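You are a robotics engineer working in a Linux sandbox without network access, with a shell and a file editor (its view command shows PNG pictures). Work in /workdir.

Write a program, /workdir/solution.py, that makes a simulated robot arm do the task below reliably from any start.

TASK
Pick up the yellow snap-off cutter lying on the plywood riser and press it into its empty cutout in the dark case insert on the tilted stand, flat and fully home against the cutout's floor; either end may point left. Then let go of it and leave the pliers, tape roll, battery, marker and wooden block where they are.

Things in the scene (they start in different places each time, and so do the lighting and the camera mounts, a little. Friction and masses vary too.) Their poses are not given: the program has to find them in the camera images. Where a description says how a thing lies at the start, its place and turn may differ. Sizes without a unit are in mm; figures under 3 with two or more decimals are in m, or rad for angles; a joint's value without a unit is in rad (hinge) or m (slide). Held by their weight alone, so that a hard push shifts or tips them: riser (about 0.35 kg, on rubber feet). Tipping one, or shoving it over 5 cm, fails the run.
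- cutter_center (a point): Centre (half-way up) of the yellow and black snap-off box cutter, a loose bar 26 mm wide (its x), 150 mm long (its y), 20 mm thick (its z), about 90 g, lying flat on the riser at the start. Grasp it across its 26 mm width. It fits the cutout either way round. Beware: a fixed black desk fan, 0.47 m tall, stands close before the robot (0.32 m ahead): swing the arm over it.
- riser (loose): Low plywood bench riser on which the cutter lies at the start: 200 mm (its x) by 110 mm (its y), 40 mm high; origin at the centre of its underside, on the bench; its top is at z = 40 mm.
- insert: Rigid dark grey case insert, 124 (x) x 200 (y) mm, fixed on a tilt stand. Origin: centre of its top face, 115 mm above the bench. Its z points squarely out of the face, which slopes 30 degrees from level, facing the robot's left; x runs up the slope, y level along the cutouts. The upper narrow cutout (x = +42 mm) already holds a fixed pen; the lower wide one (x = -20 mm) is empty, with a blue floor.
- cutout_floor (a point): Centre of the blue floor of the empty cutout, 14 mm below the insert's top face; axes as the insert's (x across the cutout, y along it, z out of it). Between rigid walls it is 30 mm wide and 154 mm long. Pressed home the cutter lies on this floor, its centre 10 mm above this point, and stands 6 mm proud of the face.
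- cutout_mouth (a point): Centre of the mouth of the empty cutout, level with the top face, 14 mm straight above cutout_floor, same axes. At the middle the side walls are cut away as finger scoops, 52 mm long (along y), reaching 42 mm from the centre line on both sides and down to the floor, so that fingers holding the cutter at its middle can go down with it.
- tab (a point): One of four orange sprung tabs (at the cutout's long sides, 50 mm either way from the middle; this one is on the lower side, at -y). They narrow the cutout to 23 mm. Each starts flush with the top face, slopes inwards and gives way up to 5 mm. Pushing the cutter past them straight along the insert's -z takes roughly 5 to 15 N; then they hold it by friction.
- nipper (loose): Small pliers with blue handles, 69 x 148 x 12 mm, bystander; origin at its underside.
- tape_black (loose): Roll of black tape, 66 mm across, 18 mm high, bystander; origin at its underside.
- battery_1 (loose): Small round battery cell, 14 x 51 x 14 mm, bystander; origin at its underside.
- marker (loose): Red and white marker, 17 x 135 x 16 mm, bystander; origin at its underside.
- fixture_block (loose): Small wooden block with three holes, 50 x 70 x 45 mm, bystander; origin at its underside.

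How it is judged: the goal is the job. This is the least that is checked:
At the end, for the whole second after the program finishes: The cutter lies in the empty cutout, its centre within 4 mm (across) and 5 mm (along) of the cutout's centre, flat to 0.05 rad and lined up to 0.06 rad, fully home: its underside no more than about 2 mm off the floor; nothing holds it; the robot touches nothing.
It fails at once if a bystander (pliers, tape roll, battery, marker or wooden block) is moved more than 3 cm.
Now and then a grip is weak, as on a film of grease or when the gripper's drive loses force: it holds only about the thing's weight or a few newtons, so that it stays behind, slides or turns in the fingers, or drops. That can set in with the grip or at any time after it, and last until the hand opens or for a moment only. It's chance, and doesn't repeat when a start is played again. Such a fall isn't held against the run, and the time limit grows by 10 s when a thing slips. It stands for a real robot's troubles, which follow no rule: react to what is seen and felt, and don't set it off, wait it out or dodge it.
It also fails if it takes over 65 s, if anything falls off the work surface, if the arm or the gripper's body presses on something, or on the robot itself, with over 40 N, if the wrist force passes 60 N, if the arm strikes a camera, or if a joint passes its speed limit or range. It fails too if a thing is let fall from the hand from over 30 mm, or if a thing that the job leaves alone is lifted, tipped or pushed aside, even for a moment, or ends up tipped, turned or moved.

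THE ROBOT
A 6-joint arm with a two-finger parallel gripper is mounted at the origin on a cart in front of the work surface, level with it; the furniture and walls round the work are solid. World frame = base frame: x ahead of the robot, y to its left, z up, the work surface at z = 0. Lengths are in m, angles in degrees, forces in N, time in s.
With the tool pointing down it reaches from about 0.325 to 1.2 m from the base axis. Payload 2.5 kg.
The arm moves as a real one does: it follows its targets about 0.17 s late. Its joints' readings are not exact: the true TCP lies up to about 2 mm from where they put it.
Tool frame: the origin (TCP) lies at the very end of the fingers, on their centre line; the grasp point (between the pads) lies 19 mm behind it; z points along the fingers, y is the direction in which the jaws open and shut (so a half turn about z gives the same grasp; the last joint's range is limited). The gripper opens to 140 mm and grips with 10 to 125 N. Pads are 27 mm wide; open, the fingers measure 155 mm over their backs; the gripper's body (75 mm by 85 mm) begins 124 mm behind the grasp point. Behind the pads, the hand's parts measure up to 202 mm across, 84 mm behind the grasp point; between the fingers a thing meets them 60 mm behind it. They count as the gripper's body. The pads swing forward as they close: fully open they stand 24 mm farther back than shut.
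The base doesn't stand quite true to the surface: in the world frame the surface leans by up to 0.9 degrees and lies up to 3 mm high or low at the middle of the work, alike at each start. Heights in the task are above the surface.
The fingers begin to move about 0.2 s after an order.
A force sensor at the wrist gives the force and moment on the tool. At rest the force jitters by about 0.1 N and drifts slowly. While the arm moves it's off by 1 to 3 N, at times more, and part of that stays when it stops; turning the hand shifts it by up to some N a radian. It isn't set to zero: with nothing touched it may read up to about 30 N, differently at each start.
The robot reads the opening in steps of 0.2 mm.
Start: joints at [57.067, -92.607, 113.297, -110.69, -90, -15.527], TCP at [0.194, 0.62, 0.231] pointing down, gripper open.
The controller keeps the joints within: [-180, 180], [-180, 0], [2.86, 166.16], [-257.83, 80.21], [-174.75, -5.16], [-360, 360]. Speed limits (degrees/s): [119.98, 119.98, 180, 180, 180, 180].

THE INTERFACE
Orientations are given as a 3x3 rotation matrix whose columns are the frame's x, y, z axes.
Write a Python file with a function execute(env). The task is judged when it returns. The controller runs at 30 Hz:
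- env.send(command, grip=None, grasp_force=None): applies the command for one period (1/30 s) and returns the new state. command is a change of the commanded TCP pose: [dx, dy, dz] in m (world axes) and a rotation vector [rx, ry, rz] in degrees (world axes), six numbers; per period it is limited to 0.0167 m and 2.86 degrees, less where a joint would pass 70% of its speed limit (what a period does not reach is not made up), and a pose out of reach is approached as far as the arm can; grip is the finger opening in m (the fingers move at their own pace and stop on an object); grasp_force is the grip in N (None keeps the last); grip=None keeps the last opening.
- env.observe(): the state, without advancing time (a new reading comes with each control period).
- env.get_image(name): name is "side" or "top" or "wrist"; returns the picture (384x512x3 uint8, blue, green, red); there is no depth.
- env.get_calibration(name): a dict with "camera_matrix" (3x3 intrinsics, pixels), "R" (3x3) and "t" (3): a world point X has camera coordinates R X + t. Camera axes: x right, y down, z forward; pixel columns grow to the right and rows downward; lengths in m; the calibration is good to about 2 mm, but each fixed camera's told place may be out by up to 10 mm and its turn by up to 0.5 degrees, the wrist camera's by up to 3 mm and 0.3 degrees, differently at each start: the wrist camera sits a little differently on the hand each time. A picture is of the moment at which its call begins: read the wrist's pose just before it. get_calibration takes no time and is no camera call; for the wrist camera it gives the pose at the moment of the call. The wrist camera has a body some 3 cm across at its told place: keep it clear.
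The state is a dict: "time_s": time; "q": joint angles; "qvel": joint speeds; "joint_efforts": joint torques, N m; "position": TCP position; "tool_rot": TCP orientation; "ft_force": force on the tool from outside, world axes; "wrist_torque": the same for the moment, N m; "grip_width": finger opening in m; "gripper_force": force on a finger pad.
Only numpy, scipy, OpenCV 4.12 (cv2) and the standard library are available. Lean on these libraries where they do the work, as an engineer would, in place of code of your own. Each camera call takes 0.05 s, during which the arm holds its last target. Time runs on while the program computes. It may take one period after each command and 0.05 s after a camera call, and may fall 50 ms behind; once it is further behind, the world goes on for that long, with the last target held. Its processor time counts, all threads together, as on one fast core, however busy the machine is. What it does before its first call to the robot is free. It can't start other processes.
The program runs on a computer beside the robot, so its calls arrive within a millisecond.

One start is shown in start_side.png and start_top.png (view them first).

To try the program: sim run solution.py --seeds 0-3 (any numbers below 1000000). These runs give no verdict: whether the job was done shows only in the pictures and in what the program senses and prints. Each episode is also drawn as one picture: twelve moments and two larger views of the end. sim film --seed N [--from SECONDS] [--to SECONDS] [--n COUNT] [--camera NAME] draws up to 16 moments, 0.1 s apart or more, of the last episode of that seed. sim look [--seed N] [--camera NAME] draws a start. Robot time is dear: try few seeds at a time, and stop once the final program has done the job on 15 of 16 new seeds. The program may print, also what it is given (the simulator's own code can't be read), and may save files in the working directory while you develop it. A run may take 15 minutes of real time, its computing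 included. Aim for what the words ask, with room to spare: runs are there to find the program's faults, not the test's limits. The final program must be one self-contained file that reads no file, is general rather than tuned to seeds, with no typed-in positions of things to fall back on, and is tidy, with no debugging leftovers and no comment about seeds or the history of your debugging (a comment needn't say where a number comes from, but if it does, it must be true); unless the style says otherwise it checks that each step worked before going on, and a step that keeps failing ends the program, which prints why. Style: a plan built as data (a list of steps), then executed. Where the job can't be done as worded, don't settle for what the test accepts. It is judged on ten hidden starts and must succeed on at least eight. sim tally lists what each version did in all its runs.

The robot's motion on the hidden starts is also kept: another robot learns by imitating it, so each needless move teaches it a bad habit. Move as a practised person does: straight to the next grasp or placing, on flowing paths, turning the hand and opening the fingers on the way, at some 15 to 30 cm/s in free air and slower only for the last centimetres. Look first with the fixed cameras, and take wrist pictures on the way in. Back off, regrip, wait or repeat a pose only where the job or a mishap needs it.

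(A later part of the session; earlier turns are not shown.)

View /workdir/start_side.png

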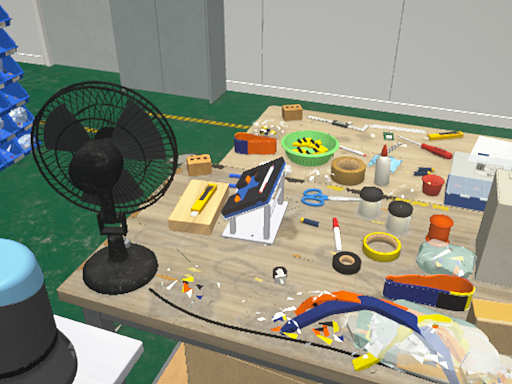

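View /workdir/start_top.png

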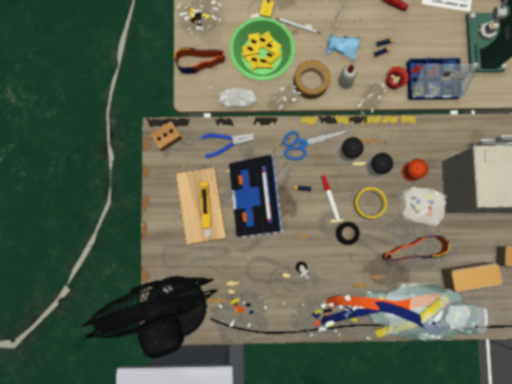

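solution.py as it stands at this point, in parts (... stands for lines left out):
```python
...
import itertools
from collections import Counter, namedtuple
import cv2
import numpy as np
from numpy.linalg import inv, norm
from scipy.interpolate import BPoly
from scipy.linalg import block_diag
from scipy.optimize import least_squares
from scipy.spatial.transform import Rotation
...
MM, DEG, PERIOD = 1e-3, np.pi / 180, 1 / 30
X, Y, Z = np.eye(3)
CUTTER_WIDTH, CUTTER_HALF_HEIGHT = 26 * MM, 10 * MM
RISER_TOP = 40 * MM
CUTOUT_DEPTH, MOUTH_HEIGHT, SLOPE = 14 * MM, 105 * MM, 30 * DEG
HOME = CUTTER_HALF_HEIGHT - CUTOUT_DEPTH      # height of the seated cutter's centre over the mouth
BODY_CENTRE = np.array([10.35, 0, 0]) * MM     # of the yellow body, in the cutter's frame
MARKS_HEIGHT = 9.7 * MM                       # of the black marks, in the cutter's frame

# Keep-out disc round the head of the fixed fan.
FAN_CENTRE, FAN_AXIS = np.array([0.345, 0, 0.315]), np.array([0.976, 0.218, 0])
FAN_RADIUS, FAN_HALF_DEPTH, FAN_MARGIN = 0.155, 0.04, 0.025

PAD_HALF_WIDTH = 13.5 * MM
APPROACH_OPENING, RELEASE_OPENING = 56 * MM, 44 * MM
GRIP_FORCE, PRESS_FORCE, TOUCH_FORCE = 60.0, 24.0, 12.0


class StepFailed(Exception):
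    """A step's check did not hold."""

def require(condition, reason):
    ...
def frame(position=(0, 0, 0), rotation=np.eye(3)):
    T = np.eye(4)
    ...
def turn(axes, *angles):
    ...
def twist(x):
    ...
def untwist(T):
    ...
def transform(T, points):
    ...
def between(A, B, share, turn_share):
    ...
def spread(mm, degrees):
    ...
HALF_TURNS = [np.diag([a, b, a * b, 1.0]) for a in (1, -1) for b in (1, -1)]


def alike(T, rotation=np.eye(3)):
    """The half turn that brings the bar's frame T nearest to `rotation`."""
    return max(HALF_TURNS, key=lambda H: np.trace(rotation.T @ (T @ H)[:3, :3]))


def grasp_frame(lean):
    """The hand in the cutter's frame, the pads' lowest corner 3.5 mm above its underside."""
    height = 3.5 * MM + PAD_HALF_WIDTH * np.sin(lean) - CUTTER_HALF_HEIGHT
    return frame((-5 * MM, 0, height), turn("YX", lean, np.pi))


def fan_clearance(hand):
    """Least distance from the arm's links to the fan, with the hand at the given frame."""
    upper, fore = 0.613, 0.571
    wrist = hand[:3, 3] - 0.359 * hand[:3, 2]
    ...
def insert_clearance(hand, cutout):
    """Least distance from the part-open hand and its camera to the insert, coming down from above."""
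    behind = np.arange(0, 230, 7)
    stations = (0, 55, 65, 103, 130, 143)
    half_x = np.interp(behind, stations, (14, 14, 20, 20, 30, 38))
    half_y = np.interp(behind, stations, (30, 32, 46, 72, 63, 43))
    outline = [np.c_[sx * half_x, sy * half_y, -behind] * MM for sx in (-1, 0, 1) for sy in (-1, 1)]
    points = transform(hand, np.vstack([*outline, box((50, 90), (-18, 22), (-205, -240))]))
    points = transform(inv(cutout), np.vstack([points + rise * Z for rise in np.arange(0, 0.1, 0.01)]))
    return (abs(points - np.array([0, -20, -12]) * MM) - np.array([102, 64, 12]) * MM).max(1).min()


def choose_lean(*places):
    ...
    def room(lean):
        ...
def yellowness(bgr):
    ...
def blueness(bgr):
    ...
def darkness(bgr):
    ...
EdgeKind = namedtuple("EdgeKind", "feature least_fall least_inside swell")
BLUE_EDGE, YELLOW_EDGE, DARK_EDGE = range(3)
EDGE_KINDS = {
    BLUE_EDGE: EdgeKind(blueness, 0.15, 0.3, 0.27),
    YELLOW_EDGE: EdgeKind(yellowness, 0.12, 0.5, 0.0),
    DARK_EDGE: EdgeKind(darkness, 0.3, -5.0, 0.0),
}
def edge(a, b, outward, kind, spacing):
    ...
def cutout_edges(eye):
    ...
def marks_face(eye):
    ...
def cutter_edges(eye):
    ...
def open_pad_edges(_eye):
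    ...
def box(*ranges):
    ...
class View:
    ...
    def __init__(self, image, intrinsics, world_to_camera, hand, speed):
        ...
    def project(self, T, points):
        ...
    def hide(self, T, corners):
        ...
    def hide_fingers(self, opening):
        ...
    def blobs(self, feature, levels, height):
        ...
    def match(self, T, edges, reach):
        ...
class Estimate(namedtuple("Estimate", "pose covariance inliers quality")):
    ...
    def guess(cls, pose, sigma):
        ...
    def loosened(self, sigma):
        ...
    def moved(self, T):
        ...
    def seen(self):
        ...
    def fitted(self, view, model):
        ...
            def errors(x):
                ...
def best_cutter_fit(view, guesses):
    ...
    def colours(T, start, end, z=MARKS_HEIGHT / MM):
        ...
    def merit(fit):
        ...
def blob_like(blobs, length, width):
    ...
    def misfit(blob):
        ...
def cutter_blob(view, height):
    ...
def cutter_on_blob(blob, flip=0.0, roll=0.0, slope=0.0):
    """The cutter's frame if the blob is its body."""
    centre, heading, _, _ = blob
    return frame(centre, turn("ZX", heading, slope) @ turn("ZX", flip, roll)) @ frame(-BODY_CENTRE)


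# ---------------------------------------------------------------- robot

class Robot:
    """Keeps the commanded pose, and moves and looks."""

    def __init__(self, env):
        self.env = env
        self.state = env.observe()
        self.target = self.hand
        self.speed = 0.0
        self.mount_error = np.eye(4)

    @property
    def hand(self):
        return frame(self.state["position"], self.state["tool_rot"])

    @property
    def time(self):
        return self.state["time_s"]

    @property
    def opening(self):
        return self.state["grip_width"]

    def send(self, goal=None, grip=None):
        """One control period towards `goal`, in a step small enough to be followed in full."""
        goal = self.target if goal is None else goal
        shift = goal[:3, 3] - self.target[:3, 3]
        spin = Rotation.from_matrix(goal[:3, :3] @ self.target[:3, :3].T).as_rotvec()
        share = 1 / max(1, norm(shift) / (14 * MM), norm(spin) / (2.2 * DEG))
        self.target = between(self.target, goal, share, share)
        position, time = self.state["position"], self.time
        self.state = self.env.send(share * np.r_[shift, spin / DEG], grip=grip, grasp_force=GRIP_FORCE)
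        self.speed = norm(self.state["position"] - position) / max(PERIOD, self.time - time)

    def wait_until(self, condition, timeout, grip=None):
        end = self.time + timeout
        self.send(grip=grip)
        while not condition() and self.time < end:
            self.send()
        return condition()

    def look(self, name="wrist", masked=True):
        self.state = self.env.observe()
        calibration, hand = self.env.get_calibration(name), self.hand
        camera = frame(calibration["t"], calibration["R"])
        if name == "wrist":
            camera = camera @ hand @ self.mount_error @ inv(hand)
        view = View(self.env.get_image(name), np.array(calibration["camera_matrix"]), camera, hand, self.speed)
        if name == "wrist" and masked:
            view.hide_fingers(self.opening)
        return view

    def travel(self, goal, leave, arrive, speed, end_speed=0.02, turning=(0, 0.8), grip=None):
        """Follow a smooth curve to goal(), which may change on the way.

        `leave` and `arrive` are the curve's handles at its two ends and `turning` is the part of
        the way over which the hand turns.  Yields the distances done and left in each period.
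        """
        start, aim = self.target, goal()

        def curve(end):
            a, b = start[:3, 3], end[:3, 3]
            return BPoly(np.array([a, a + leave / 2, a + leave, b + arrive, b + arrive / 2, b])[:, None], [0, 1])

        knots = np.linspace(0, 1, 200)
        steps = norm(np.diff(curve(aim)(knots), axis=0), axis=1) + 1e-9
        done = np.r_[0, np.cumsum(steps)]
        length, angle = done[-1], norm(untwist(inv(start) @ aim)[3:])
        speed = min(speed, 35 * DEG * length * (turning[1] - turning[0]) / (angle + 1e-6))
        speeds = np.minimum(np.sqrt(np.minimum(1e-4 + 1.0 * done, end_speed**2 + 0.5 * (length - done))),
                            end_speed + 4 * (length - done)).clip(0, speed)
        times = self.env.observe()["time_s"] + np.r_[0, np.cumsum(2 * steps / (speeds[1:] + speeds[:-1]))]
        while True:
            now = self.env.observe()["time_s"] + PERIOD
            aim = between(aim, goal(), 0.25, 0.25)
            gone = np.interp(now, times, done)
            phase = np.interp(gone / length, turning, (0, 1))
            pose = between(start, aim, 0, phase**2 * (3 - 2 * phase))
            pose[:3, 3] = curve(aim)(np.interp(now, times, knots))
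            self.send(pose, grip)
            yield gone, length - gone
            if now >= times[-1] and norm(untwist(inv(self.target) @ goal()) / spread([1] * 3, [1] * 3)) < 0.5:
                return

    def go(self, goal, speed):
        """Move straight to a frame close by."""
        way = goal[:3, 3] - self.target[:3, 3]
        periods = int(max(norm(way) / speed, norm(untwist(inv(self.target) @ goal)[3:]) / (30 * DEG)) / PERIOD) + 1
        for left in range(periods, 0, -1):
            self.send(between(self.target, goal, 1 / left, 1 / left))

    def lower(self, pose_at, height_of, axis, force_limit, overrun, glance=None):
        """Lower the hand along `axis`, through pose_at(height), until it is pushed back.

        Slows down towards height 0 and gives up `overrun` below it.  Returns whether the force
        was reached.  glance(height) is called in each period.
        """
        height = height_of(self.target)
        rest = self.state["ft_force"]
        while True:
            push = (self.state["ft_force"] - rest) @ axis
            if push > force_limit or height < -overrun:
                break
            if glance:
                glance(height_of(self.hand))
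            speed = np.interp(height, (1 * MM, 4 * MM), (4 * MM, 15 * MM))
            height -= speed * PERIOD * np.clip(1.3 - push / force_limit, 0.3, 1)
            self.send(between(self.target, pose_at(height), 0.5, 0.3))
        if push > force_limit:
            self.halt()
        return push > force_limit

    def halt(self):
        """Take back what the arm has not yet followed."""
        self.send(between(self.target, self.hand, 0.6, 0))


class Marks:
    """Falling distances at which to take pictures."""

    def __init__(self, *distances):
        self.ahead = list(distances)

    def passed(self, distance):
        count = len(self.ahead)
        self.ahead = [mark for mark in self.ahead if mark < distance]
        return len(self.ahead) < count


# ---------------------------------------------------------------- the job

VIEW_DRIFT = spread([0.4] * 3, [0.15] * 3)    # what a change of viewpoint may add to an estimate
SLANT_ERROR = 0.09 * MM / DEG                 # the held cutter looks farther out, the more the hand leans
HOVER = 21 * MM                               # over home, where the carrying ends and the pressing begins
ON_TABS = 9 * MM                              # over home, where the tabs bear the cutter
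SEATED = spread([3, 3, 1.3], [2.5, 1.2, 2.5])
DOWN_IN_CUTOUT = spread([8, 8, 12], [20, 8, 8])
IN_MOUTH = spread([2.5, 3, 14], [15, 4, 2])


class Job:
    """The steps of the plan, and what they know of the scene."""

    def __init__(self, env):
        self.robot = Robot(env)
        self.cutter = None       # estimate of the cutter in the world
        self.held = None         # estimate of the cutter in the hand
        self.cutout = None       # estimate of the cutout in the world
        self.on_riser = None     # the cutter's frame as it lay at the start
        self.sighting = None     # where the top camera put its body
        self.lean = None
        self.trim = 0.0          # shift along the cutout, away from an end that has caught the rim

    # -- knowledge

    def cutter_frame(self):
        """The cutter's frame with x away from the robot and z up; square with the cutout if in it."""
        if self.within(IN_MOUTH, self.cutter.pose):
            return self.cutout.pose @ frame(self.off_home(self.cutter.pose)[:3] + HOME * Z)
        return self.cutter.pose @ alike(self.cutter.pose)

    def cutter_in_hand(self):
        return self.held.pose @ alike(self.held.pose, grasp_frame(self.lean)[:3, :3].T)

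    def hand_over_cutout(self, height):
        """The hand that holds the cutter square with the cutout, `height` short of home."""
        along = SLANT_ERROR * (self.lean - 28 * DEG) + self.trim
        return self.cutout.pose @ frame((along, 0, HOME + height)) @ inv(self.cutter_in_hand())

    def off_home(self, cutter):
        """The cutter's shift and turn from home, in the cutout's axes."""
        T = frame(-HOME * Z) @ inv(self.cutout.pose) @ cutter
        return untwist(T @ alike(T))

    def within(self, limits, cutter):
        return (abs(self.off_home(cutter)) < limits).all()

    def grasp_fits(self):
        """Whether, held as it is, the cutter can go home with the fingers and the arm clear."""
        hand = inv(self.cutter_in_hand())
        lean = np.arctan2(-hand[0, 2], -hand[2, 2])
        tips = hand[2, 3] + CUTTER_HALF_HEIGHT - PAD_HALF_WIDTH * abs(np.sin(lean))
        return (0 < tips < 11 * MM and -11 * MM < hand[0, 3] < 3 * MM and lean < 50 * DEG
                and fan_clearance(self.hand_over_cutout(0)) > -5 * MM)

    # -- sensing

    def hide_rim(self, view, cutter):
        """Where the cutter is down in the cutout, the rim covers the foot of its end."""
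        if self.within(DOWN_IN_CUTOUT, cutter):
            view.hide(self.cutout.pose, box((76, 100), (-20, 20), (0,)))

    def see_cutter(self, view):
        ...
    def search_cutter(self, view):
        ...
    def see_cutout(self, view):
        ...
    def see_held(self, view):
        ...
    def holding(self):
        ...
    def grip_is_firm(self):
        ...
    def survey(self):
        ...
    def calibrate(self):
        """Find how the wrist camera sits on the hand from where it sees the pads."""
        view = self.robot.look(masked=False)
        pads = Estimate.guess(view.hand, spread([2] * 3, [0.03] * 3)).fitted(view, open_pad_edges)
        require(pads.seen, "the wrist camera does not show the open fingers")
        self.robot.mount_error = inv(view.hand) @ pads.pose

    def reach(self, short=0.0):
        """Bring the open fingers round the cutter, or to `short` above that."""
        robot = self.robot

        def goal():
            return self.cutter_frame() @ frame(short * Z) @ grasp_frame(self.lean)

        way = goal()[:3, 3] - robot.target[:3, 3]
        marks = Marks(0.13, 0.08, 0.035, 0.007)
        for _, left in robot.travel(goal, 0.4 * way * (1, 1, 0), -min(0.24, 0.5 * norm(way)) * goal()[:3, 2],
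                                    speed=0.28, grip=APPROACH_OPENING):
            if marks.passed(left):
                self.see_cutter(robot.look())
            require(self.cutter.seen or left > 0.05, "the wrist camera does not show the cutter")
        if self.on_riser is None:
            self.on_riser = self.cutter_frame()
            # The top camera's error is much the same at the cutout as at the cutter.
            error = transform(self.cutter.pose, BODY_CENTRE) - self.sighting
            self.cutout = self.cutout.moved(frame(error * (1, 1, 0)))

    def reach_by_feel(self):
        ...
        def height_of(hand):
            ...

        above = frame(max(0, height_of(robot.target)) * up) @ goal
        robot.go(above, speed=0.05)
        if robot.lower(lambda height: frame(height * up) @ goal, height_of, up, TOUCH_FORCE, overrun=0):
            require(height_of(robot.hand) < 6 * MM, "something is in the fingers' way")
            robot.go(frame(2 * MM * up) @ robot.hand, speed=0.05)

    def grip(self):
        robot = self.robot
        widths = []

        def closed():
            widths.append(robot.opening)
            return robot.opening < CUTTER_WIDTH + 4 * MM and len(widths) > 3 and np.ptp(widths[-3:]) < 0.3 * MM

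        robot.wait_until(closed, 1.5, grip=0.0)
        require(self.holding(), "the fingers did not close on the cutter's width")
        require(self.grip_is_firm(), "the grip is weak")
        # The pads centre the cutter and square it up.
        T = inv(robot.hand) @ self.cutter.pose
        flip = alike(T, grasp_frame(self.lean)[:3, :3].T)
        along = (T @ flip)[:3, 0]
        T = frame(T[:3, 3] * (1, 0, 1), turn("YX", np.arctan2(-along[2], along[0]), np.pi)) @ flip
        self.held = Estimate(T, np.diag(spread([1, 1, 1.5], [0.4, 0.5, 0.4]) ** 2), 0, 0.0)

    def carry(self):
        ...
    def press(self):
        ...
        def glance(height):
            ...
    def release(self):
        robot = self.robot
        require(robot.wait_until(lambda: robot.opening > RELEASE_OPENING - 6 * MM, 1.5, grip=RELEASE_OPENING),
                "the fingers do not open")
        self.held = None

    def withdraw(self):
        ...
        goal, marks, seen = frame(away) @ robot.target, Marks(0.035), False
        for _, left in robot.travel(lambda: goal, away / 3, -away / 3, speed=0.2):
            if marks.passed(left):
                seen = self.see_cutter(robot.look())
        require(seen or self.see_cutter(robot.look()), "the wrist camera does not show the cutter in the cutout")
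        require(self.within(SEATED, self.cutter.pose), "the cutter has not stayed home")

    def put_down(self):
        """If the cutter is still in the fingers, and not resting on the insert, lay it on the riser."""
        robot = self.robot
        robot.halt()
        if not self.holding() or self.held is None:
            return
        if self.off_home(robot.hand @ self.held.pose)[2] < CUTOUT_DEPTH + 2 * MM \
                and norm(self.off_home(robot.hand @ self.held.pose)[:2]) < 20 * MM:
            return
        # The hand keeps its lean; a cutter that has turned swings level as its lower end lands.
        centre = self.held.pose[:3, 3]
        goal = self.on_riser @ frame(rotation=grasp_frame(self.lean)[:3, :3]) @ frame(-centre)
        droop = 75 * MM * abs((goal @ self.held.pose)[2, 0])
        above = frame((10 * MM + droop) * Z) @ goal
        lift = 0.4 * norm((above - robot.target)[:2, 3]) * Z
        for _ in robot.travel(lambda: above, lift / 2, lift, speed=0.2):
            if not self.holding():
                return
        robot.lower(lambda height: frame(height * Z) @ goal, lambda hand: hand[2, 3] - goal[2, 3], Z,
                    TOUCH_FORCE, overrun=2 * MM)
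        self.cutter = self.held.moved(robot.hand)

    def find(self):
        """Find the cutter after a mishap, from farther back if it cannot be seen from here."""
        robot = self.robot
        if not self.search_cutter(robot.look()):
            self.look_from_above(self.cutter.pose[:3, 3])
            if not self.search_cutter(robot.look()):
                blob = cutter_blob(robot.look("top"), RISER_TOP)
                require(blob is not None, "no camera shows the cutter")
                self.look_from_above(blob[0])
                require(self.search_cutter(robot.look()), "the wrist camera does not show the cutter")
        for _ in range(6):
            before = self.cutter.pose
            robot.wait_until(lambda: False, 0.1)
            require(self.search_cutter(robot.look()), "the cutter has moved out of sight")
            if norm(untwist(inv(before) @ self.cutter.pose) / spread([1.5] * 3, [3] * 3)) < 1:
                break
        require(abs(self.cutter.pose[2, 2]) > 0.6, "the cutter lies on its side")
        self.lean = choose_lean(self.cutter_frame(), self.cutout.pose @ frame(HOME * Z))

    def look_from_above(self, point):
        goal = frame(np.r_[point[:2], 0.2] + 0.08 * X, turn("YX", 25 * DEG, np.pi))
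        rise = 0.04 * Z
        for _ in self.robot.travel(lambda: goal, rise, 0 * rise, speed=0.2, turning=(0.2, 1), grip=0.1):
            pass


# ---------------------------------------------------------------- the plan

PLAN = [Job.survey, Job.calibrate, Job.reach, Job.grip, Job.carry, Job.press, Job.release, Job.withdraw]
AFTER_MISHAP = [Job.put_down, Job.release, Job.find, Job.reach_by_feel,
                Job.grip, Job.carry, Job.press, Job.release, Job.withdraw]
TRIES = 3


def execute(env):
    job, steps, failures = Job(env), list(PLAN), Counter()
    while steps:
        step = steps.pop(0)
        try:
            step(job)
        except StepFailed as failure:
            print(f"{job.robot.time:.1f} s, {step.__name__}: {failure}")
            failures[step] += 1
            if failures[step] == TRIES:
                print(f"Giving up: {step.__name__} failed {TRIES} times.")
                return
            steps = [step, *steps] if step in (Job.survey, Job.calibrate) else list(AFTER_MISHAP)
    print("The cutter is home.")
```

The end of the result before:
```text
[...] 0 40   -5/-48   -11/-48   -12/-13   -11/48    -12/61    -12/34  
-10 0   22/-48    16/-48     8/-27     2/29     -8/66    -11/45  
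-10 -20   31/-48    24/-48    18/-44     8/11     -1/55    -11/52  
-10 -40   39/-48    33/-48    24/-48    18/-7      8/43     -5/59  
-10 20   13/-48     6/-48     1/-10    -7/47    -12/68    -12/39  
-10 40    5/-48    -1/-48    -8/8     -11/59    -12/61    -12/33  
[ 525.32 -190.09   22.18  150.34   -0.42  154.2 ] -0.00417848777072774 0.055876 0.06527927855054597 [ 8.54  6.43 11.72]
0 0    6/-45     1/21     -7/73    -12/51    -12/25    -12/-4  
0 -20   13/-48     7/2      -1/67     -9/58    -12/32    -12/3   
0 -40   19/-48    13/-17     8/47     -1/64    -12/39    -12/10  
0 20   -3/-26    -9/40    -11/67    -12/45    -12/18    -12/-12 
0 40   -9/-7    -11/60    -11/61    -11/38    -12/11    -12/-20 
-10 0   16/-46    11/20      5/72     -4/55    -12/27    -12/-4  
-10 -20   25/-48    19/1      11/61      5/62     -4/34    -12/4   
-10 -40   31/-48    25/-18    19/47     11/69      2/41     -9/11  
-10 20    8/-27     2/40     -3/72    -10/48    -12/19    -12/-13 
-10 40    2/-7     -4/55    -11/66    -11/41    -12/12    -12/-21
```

```bash
cd /workdir; python3 - <<'E'
s=open('solution.py').read()
def rep(a,b,n=1):
    global s
    assert s.count(a)>=1,a
    s=s.replace(a,b)
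rep('''def grasp_frame(lean):
    """The hand in the cutter's frame, the pads' lowest corner 3.5 mm above its underside."""
    height = 3.5 * MM + PAD_HALF_WIDTH * np.sin(lean) - CUTTER_HALF_HEIGHT
    return frame((-5 * MM, 0, height), turn("YX", lean, np.pi))
''','''def grasp_frame(lean, shift=0.0, roll=0.0):
    """The hand in the cutter's frame, the pads' lowest corner 3.5 mm above its underside."""
    corner = PAD_HALF_WIDTH * np.sin(lean) + RELEASE_OPENING / 2 * abs(np.sin(roll))
    return frame((shift - 5 * MM, 0, 3.5 * MM + corner - CUTTER_HALF_HEIGHT), turn("XYX", roll, lean, np.pi))
''')
rep("APPROACH_OPENING, RELEASE_OPENING","WIDE_OPENING, NARROW_OPENING");rep("RELEASE_OPENING","NARROW_OPENING");rep("APPROACH_OPENING","WIDE_OPENING")
rep("part-open hand","narrowly open hand")
a=s.index("    def reach(self");b=s.index("    def grip(self")
s=s[:a]+'''    def reach(self):
        """Swing round the fan and bring the open fingers down round the cutter."""
        robot = self.robot

        def goal():
            return self.cutter_frame() @ grasp_frame(self.lean)

        way = goal()[:3, 3] - robot.target[:3, 3]
        marks = Marks(0.13, 0.08, 0.035, 0.007)
        for _, left in robot.travel(goal, 0.4 * way * (1, 1, 0), -0.24 * goal()[:3, 2], speed=0.28, grip=WIDE_OPENING):
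            if marks.passed(left):
                self.see_cutter(robot.look())
            require(self.cutter.seen or left > 0.03, "the wrist camera does not show the cutter")
        self.on_riser = self.cutter_frame()
        # The top camera's error is much the same at the cutout as at the cutter.
        error = transform(self.cutter.pose, BODY_CENTRE) - self.sighting
        self.cutout = self.cutout.moved(frame(error * (1, 1, 0)))

'''+s[b:]
rep("    def put_down(self):","    # -- steps after a mishap\n\n    def put_down(self):")
a=s.index("        if self.off_home(robot.hand @ self.held.pose)[2] < CUTOUT");b=s.index("        # The hand keeps its lean")
s=s[:a]+'''        if self.within(ON_INSERT, robot.hand @ self.held.pose):
            return
'''+s[b:]
rep("DOWN_IN_CUTOUT =","ON_INSERT = spread([20, 20, 16], [30, 30, 30])\nDOWN_IN_CUTOUT =")
a=s.index("    def find(self");b=s.index("# ---------------------------------------------------------------- the plan")
s=s[:a]+'''    def find(self):
        """Find where the cutter has come to rest, from farther back if it cannot be seen from here."""
        robot = self.robot
        robot.pause(0.15)
        if not self.search_cutter(robot.look()):
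            self.look_from_above(self.cutter.pose[:3, 3])
            if not self.search_cutter(robot.look()):
                blob = cutter_blob(robot.look("top"), RISER_TOP)
                require(blob is not None, "no camera shows the cutter lying flat")
                self.look_from_above(blob[0])
                require(self.search_cutter(robot.look()), "the wrist camera does not show the cutter")
        require(self.see_cutter(robot.look()), "the cutter is still moving")
        require(abs(self.cutter.pose[2, 2]) > 0.6, "the cutter lies on its side")

    def look_from_above(self, point):
        goal = frame(np.r_[point[:2], 0.2] + 0.08 * X, turn("YX", 25 * DEG, np.pi))
        for _ in self.robot.travel(lambda: goal, 0.04 * Z, np.zeros(3), speed=0.2, turning=(0.2, 1), grip=0.1):
            pass

    def choose_grasp(self):
        """The usual grasp or, down on the bench, the nearest to it that keeps the hand off the insert."""
        cutter = self.cutter_frame()
        if not self.on_bench():
            self.lean = choose_lean(cutter, self.cutout.pose @ frame(HOME * Z))
            return grasp_frame(self.lean)
        for shift, roll, lean in itertools.product((0, -20, 20, -40, 40), (0, -10), (25, 30, 20, 35, 15, 40)):
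            grasp = grasp_frame(lean * DEG, shift * MM, roll * DEG)
            at_riser = self.on_riser @ grasp_frame(lean * DEG, shift * MM)
            if (min(fan_clearance(cutter @ grasp), fan_clearance(at_riser)) > 5 * MM
                    and insert_clearance(cutter @ grasp, self.cutout.pose) > 0):
                self.lean = lean * DEG
                return grasp
        raise StepFailed("there is no room for the hand where the cutter lies")

    def reach_by_feel(self):
        """Reach for a cutter that may lie against something, feeling the way down."""
        robot, grasp = self.robot, self.choose_grasp()
        up, short = self.cutter_frame()[:3, 2], (40 if self.on_bench() else 20) * MM

        def hand_at(height):
            return frame(height * up) @ self.cutter_frame() @ grasp

        def height_of(hand):
            return (hand - hand_at(0))[:3, 3] @ up

        if (abs(transform(inv(self.cutter_frame()), robot.target[:3, 3])) > np.array([20, 8, 25]) * MM).any():
            distance, marks = norm((hand_at(short) - robot.target)[:3, 3]), Marks(0.05, 0.005)
            for _, left in robot.travel(lambda: hand_at(short), 0.3 * distance * Z, min(0.2, 0.8 * distance) * up,
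                                        speed=0.2, turning=(0.05, 0.65), grip=NARROW_OPENING):
                if marks.passed(left):
                    self.see_cutter(robot.look())
        robot.go(hand_at(max(0, height_of(robot.target))), speed=0.05)
        if robot.lower(hand_at, height_of, up, TOUCH_FORCE, overrun=0):
            blocked = height_of(robot.hand) > 6 * MM
            robot.go(frame((15 if blocked else 3) * MM * up) @ robot.hand, speed=0.05)
            require(not blocked, "something is in the fingers' way")

    def lift_from_bench(self):
        """Bring a cutter gripped on the bench out from beside the insert and back to the riser."""
        if not self.on_bench():
            return
        robot = self.robot
        goal = frame(0.09 * Z + 0.04 * self.cutout.pose[:3, 1] * (1, 1, 0)) @ robot.target
        for _ in robot.travel(lambda: goal, 0.05 * Z, -0.02 * Z, speed=0.12):
            require(self.holding(), "the cutter has left the fingers")
        self.see_held(robot.look())
        for step in REGRASP:
            step(self)


'''+s[b:]
rep('''    # -- sensing
''','''    def on_bench(self):
        return self.cutter.pose[2, 3] < RISER_TOP - 5 * MM

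    # -- sensing
''')
rep('''        for step in REGRASP:
            step(self)
''','''        raise StepFailed("the cutter is to be gripped afresh on the riser")
''')
rep('''    def look(self''','''    def pause(self, seconds):
        for _ in range(round(seconds / PERIOD)):
            self.send()

    def look(self''')
rep('''                Job.grip, Job.carry,''','''                Job.grip, Job.lift_from_bench, Job.carry,''')
open('solution.py','w').write(s)
E
sed -n '/^# -* the job/,$p' solution.py
```

```text
# ---------------------------------------------------------------- the job

VIEW_DRIFT = spread([0.4] * 3, [0.15] * 3)    # what a change of viewpoint may add to an estimate
SLANT_ERROR = 0.09 * MM / DEG                 # the held cutter looks farther out, the more the hand leans
HOVER = 21 * MM                               # over home, where the carrying ends and the pressing begins
ON_TABS = 9 * MM                              # over home, where the tabs bear the cutter
SEATED = spread([3, 3, 1.3], [2.5, 1.2, 2.5])
ON_INSERT = spread([20, 20, 16], [30, 30, 30])
DOWN_IN_CUTOUT = spread([8, 8, 12], [20, 8, 8])
IN_MOUTH = spread([2.5, 3, 14], [15, 4, 2])


class Job:
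    """The steps of the plan, and what they know of the scene."""

    def __init__(self, env):
        self.robot = Robot(env)
        self.cutter = None       # estimate of the cutter in the world
        self.held = None         # estimate of the cutter in the hand
        self.cutout = None       # estimate of the cutout in the world
        self.on_riser = None     # the cutter's frame as it lay at the start
        self.sighting = None     # where the top camera put its body
        self.lean = None
        self.trim = 0.0          # shift along the cutout, away from an end that has caught the rim

    # -- knowledge

    def cutter_frame(self):
        """The cutter's frame with x away from the robot and z up; square with the cutout if in it."""
        if self.within(IN_MOUTH, self.cutter.pose):
            return self.cutout.pose @ frame(self.off_home(self.cutter.pose)[:3] + HOME * Z)
        return self.cutter.pose @ alike(self.cutter.pose)

    def cutter_in_hand(self):
        return self.held.pose @ alike(self.held.pose, grasp_frame(self.lean)[:3, :3].T)

    def hand_over_cutout(self, height):
        """The hand that holds the cutter square with the cutout, `height` short of home."""
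        along = SLANT_ERROR * (self.lean - 28 * DEG) + self.trim
        return self.cutout.pose @ frame((along, 0, HOME + height)) @ inv(self.cutter_in_hand())

    def off_home(self, cutter):
        """The cutter's shift and turn from home, in the cutout's axes."""
        T = frame(-HOME * Z) @ inv(self.cutout.pose) @ cutter
        return untwist(T @ alike(T))

    def within(self, limits, cutter):
        return (abs(self.off_home(cutter)) < limits).all()

    def grasp_fits(self):
        """Whether, held as it is, the cutter can go home with the fingers and the arm clear."""
        hand = inv(self.cutter_in_hand())
        lean = np.arctan2(-hand[0, 2], -hand[2, 2])
        tips = hand[2, 3] + CUTTER_HALF_HEIGHT - PAD_HALF_WIDTH * abs(np.sin(lean))
        return (0 < tips < 11 * MM and -11 * MM < hand[0, 3] < 3 * MM and lean < 50 * DEG
                and fan_clearance(self.hand_over_cutout(0)) > -5 * MM)

    def on_bench(self):
        return self.cutter.pose[2, 3] < RISER_TOP - 5 * MM

    # -- sensing

    def hide_rim(self, view, cutter):
        """Where the cutter is down in the cutout, the rim covers the foot of its end."""
        if self.within(DOWN_IN_CUTOUT, cutter):
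            view.hide(self.cutout.pose, box((76, 100), (-20, 20), (0,)))

    def see_cutter(self, view):
        """Refine the resting cutter's pose; if it is not yet well known, start from its outline."""
        self.hide_rim(view, self.cutter.pose)
        guesses = [self.cutter.loosened(VIEW_DRIFT)] if self.cutter.seen else []
        if self.on_riser is None and self.cutter.quality < 0.9:
            blob = cutter_blob(view, RISER_TOP + CUTTER_HALF_HEIGHT)
            if blob is not None and norm(blob[0] - self.sighting) < 0.06:
                guesses += [Estimate.guess(cutter_on_blob(blob, flip), spread([4, 4, 3], [0.7, 0.7, 2]))
                            for flip in (0, np.pi)]
        fit = best_cutter_fit(view, guesses) if guesses else self.cutter
        if fit.seen:
            self.cutter = fit
        return fit.seen

    def search_cutter(self, view):
        """Look for the cutter lying any way up on the bench, the riser or the insert."""
        sigma = spread([4, 4, 8], [2, 8, 3])
        self.hide_rim(view, self.cutter.pose)
        fit = Estimate(self.cutter.pose, np.diag(spread([2] * 3, [2] * 3) ** 2), 0, 0.0).fitted(view, cutter_edges)
        if fit.quality < 0.9:
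            guesses = [fit]
            for support, slope in ((0, 0), (RISER_TOP, 0), (MOUTH_HEIGHT, -SLOPE)):
                blob = cutter_blob(view, support + CUTTER_HALF_HEIGHT)
                if blob is not None:
                    guesses += [Estimate(cutter_on_blob(blob, flip, roll, slope), np.diag(sigma**2), 0, 0.0)
                                for flip in (0, np.pi) for roll in np.arange(4) * np.pi / 2]
            fit = best_cutter_fit(view, guesses)
        found = fit.inliers >= 60 and fit.quality >= 0.75
        if found:
            self.cutter = fit
        return found

    def see_cutout(self, view):
        view.hide(self.cutter.pose, box((-77, 77), (-14, 14), (-10, 10)))
        known = self.cutout.loosened(VIEW_DRIFT)
        shifts = (0,) if known.seen else (0, -8 * MM, 8 * MM)
        fit = max((known.moved(frame(shift * X)).fitted(view, cutout_edges) for shift in shifts),
                  key=lambda fit: fit.quality)
        if fit.seen:
            self.cutout = fit
        return fit.seen

    def see_held(self, view):
        """Measure the cutter in the hand again.  Returns whether it has slid or turned."""
        known = self.held.moved(view.hand)
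        self.hide_rim(view, known.pose)
        near = known.loosened(spread([0.4, 0.1, 0.4], [0.05, 0.3, 0.05]))
        fit = near.fitted(view, cutter_edges)
        if fit.quality < 0.75:
            far = known.loosened(spread([3, 0.3, 3], [0.3, 4, 0.3]))
            slides = [(0, 0), (-6, 0), (6, 0), (0, -10), (0, 10), (0, -22), (0, 22)]
            fit = best_cutter_fit(view, [near] + [far._replace(pose=far.pose @ twist(spread([0, 0, z], [0, pitch, 0])))
                                                  for z, pitch in slides])
        require(fit.seen, "the cutter is not where it was in the hand")
        self.held, self.cutter = fit.moved(inv(view.hand)), fit
        return norm(untwist(inv(known.pose) @ fit.pose) / spread([4.5] * 3, [4] * 3)) > 1

    def holding(self):
        return 18 * MM < self.robot.opening < CUTTER_WIDTH + 4 * MM

    def grip_is_firm(self):
        return self.robot.state["gripper_force"] > GRIP_FORCE / 2

    # -- steps

    def survey(self):
        top = self.robot.look("top")
        body = cutter_blob(top, RISER_TOP + CUTTER_HALF_HEIGHT)
        floor_height = MOUTH_HEIGHT - CUTOUT_DEPTH * np.cos(SLOPE)
        floor = blob_like(top.blobs(blueness, (0.25, 0.33), floor_height), 122 * MM, 55 * MM)
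        require(body is not None, "the top camera does not show the cutter")
        require(floor is not None, "the top camera does not show the empty cutout")
        self.sighting = body[0]
        self.cutter = Estimate.guess(cutter_on_blob(body), spread([15, 15, 3], [1, 1, 3]))
        mouth = frame(floor[0], turn("ZX", floor[1], -SLOPE)) @ frame(CUTOUT_DEPTH * Z)
        self.cutout = Estimate.guess(mouth, spread([4, 4, 3], [0.7, 0.7, 2]))
        self.lean = choose_lean(self.cutter_frame(), mouth @ frame(HOME * Z))

    def calibrate(self):
        """Find how the wrist camera sits on the hand from where it sees the pads."""
        view = self.robot.look(masked=False)
        pads = Estimate.guess(view.hand, spread([2] * 3, [0.03] * 3)).fitted(view, open_pad_edges)
        require(pads.seen, "the wrist camera does not show the open fingers")
        self.robot.mount_error = inv(view.hand) @ pads.pose

    def reach(self):
        """Swing round the fan and bring the open fingers down round the cutter."""
        robot = self.robot

        def goal():
            return self.cutter_frame() @ grasp_frame(self.lean)

        way = goal()[:3, 3] - robot.target[:3, 3]
        marks = Marks(0.13, 0.08, 0.035, 0.007)
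        for _, left in robot.travel(goal, 0.4 * way * (1, 1, 0), -0.24 * goal()[:3, 2], speed=0.28, grip=WIDE_OPENING):
            if marks.passed(left):
                self.see_cutter(robot.look())
            require(self.cutter.seen or left > 0.03, "the wrist camera does not show the cutter")
        self.on_riser = self.cutter_frame()
        # The top camera's error is much the same at the cutout as at the cutter.
        error = transform(self.cutter.pose, BODY_CENTRE) - self.sighting
        self.cutout = self.cutout.moved(frame(error * (1, 1, 0)))

    def grip(self):
        robot = self.robot
        widths = []

        def closed():
            widths.append(robot.opening)
            return robot.opening < CUTTER_WIDTH + 4 * MM and len(widths) > 3 and np.ptp(widths[-3:]) < 0.3 * MM

        robot.wait_until(closed, 1.5, grip=0.0)
        require(self.holding(), "the fingers did not close on the cutter's width")
        require(self.grip_is_firm(), "the grip is weak")
        # The pads centre the cutter and square it up.
        T = inv(robot.hand) @ self.cutter.pose
        flip = alike(T, grasp_frame(self.lean)[:3, :3].T)
        along = (T @ flip)[:3, 0]
        T = frame(T[:3, 3] * (1, 0, 1), turn("YX", np.arctan2(-along[2], along[0]), np.pi)) @ flip
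        self.held = Estimate(T, np.diag(spread([1, 1, 1.5], [0.4, 0.5, 0.4]) ** 2), 0, 0.0)

    def carry(self):
        """Lift the cutter and bring it square over the cutout, unless it is in the mouth already."""
        robot = self.robot
        if self.within(IN_MOUTH, self.cutter.pose):
            return
        start, normal = robot.target[:3, 3], self.cutout.pose[:3, 2]
        way = self.hand_over_cutout(HOVER)[:3, 3] - start
        marks, sightings, lifted = Marks(0.09, 0.05, 0.02), 0, False
        leave = (min(0.04, 0.5 * norm(way)) + max(0.015, way[2])) * Z
        for gone, left in robot.travel(lambda: self.hand_over_cutout(HOVER), leave, min(0.08, 0.5 * norm(way)) * normal,
                                       speed=0.22, turning=(0.08, 0.85)):
            require(self.holding(), "the cutter has left the fingers")
            require(self.grip_is_firm() or gone > left, "the grip has gone weak")
            if gone > 0.035 and not lifted or marks.passed(left):
                view = robot.look()
                slipped = self.see_held(view)
                require(lifted or not slipped, "the cutter slips as it is lifted")
                require(self.grasp_fits(), "the cutter is held too far from its middle")
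                sightings += self.see_cutout(view)
                lifted = True
        require(sightings, "the wrist camera does not show the cutout")

    def press(self):
        robot = self.robot
        marks = Marks(HOVER - 1 * MM)

        def glance(height):
            require(self.holding(), "the cutter has left the fingers")
            require(self.grip_is_firm() or height > ON_TABS, "the grip has gone weak")
            if marks.passed(height):
                view = robot.look()
                self.see_held(view)
                self.see_cutout(view)

        pressed = robot.lower(self.hand_over_cutout, lambda hand: self.off_home(hand @ self.held.pose)[2],
                              self.cutout.pose[:3, 2], PRESS_FORCE, overrun=3.5 * MM, glance=glance)
        self.see_held(robot.look())
        pitch = self.off_home(self.cutter.pose)[4]
        if abs(pitch) > 3.5 * DEG:
            self.trim += 1.5 * MM * np.sign(pitch)
        require(self.within(SEATED, self.cutter.pose), "the cutter did not go home")
        require(pressed, "the cutter met no firm floor")

    def release(self):
        robot = self.robot
        require(robot.wait_until(lambda: robot.opening > NARROW_OPENING - 6 * MM, 1.5, grip=NARROW_OPENING),
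                "the fingers do not open")
        self.held = None

    def withdraw(self):
        """Draw the hand back and check on the way that the cutter has stayed home."""
        robot = self.robot
        away = -0.07 * robot.target[:3, 2]
        goal, marks, seen = frame(away) @ robot.target, Marks(0.035), False
        for _, left in robot.travel(lambda: goal, away / 3, -away / 3, speed=0.2):
            if marks.passed(left):
                seen = self.see_cutter(robot.look())
        require(seen or self.see_cutter(robot.look()), "the wrist camera does not show the cutter in the cutout")
        require(self.within(SEATED, self.cutter.pose), "the cutter has not stayed home")

    # -- steps after a mishap

    def put_down(self):
        """If the cutter is still in the fingers, and not resting on the insert, lay it on the riser."""
        robot = self.robot
        robot.halt()
        if not self.holding() or self.held is None:
            return
        if self.within(ON_INSERT, robot.hand @ self.held.pose):
            return
        # The hand keeps its lean; a cutter that has turned swings level as its lower end lands.
        centre = self.held.pose[:3, 3]
        goal = self.on_riser @ frame(rotation=grasp_frame(self.lean)[:3, :3]) @ frame(-centre)
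        droop = 75 * MM * abs((goal @ self.held.pose)[2, 0])
        above = frame((10 * MM + droop) * Z) @ goal
        lift = 0.4 * norm((above - robot.target)[:2, 3]) * Z
        for _ in robot.travel(lambda: above, lift / 2, lift, speed=0.2):
            if not self.holding():
                return
        robot.lower(lambda height: frame(height * Z) @ goal, lambda hand: hand[2, 3] - goal[2, 3], Z,
                    TOUCH_FORCE, overrun=2 * MM)
        self.cutter = self.held.moved(robot.hand)

    def find(self):
        """Find where the cutter has come to rest, from farther back if it cannot be seen from here."""
        robot = self.robot
        robot.pause(0.15)
        if not self.search_cutter(robot.look()):
            self.look_from_above(self.cutter.pose[:3, 3])
            if not self.search_cutter(robot.look()):
                blob = cutter_blob(robot.look("top"), RISER_TOP)
                require(blob is not None, "no camera shows the cutter lying flat")
                self.look_from_above(blob[0])
                require(self.search_cutter(robot.look()), "the wrist camera does not show the cutter")
        require(self.see_cutter(robot.look()), "the cutter is still moving")
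        require(abs(self.cutter.pose[2, 2]) > 0.6, "the cutter lies on its side")

    def look_from_above(self, point):
        goal = frame(np.r_[point[:2], 0.2] + 0.08 * X, turn("YX", 25 * DEG, np.pi))
        for _ in self.robot.travel(lambda: goal, 0.04 * Z, np.zeros(3), speed=0.2, turning=(0.2, 1), grip=0.1):
            pass

    def choose_grasp(self):
        """The usual grasp or, down on the bench, the nearest to it that keeps the hand off the insert."""
        cutter = self.cutter_frame()
        if not self.on_bench():
            self.lean = choose_lean(cutter, self.cutout.pose @ frame(HOME * Z))
            return grasp_frame(self.lean)
        for shift, roll, lean in itertools.product((0, -20, 20, -40, 40), (0, -10), (25, 30, 20, 35, 15, 40)):
            grasp = grasp_frame(lean * DEG, shift * MM, roll * DEG)
            at_riser = self.on_riser @ grasp_frame(lean * DEG, shift * MM)
            if (min(fan_clearance(cutter @ grasp), fan_clearance(at_riser)) > 5 * MM
                    and insert_clearance(cutter @ grasp, self.cutout.pose) > 0):
                self.lean = lean * DEG
                return grasp
        raise StepFailed("there is no room for the hand where the cutter lies")

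    def reach_by_feel(self):
        """Reach for a cutter that may lie against something, feeling the way down."""
        robot, grasp = self.robot, self.choose_grasp()
        up, short = self.cutter_frame()[:3, 2], (40 if self.on_bench() else 20) * MM

        def hand_at(height):
            return frame(height * up) @ self.cutter_frame() @ grasp

        def height_of(hand):
            return (hand - hand_at(0))[:3, 3] @ up

        if (abs(transform(inv(self.cutter_frame()), robot.target[:3, 3])) > np.array([20, 8, 25]) * MM).any():
            distance, marks = norm((hand_at(short) - robot.target)[:3, 3]), Marks(0.05, 0.005)
            for _, left in robot.travel(lambda: hand_at(short), 0.3 * distance * Z, min(0.2, 0.8 * distance) * up,
                                        speed=0.2, turning=(0.05, 0.65), grip=NARROW_OPENING):
                if marks.passed(left):
                    self.see_cutter(robot.look())
        robot.go(hand_at(max(0, height_of(robot.target))), speed=0.05)
        if robot.lower(hand_at, height_of, up, TOUCH_FORCE, overrun=0):
            blocked = height_of(robot.hand) > 6 * MM
            robot.go(frame((15 if blocked else 3) * MM * up) @ robot.hand, speed=0.05)
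            require(not blocked, "something is in the fingers' way")

    def lift_from_bench(self):
        """Bring a cutter gripped on the bench out from beside the insert and back to the riser."""
        if not self.on_bench():
            return
        robot = self.robot
        goal = frame(0.09 * Z + 0.04 * self.cutout.pose[:3, 1] * (1, 1, 0)) @ robot.target
        for _ in robot.travel(lambda: goal, 0.05 * Z, -0.02 * Z, speed=0.12):
            require(self.holding(), "the cutter has left the fingers")
        self.see_held(robot.look())
        raise StepFailed("the cutter is to be gripped afresh on the riser")


# ---------------------------------------------------------------- the plan

PLAN = [Job.survey, Job.calibrate, Job.reach, Job.grip, Job.carry, Job.press, Job.release, Job.withdraw]
AFTER_MISHAP = [Job.put_down, Job.release, Job.find, Job.reach_by_feel,
                Job.grip, Job.lift_from_bench, Job.carry, Job.press, Job.release, Job.withdraw]
TRIES = 3


def execute(env):
    job, steps, failures = Job(env), list(PLAN), Counter()
    while steps:
        step = steps.pop(0)
        try:
            step(job)
        except StepFailed as failure:
            print(f"{job.robot.time:.1f} s, {step.__name__}: {failure}")
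            failures[step] += 1
            if failures[step] == TRIES:
                print(f"Giving up: {step.__name__} failed {TRIES} times.")
                return
            steps = [step, *steps] if step in (Job.survey, Job.calibrate) else list(AFTER_MISHAP)
    print("The cutter is home.")
```

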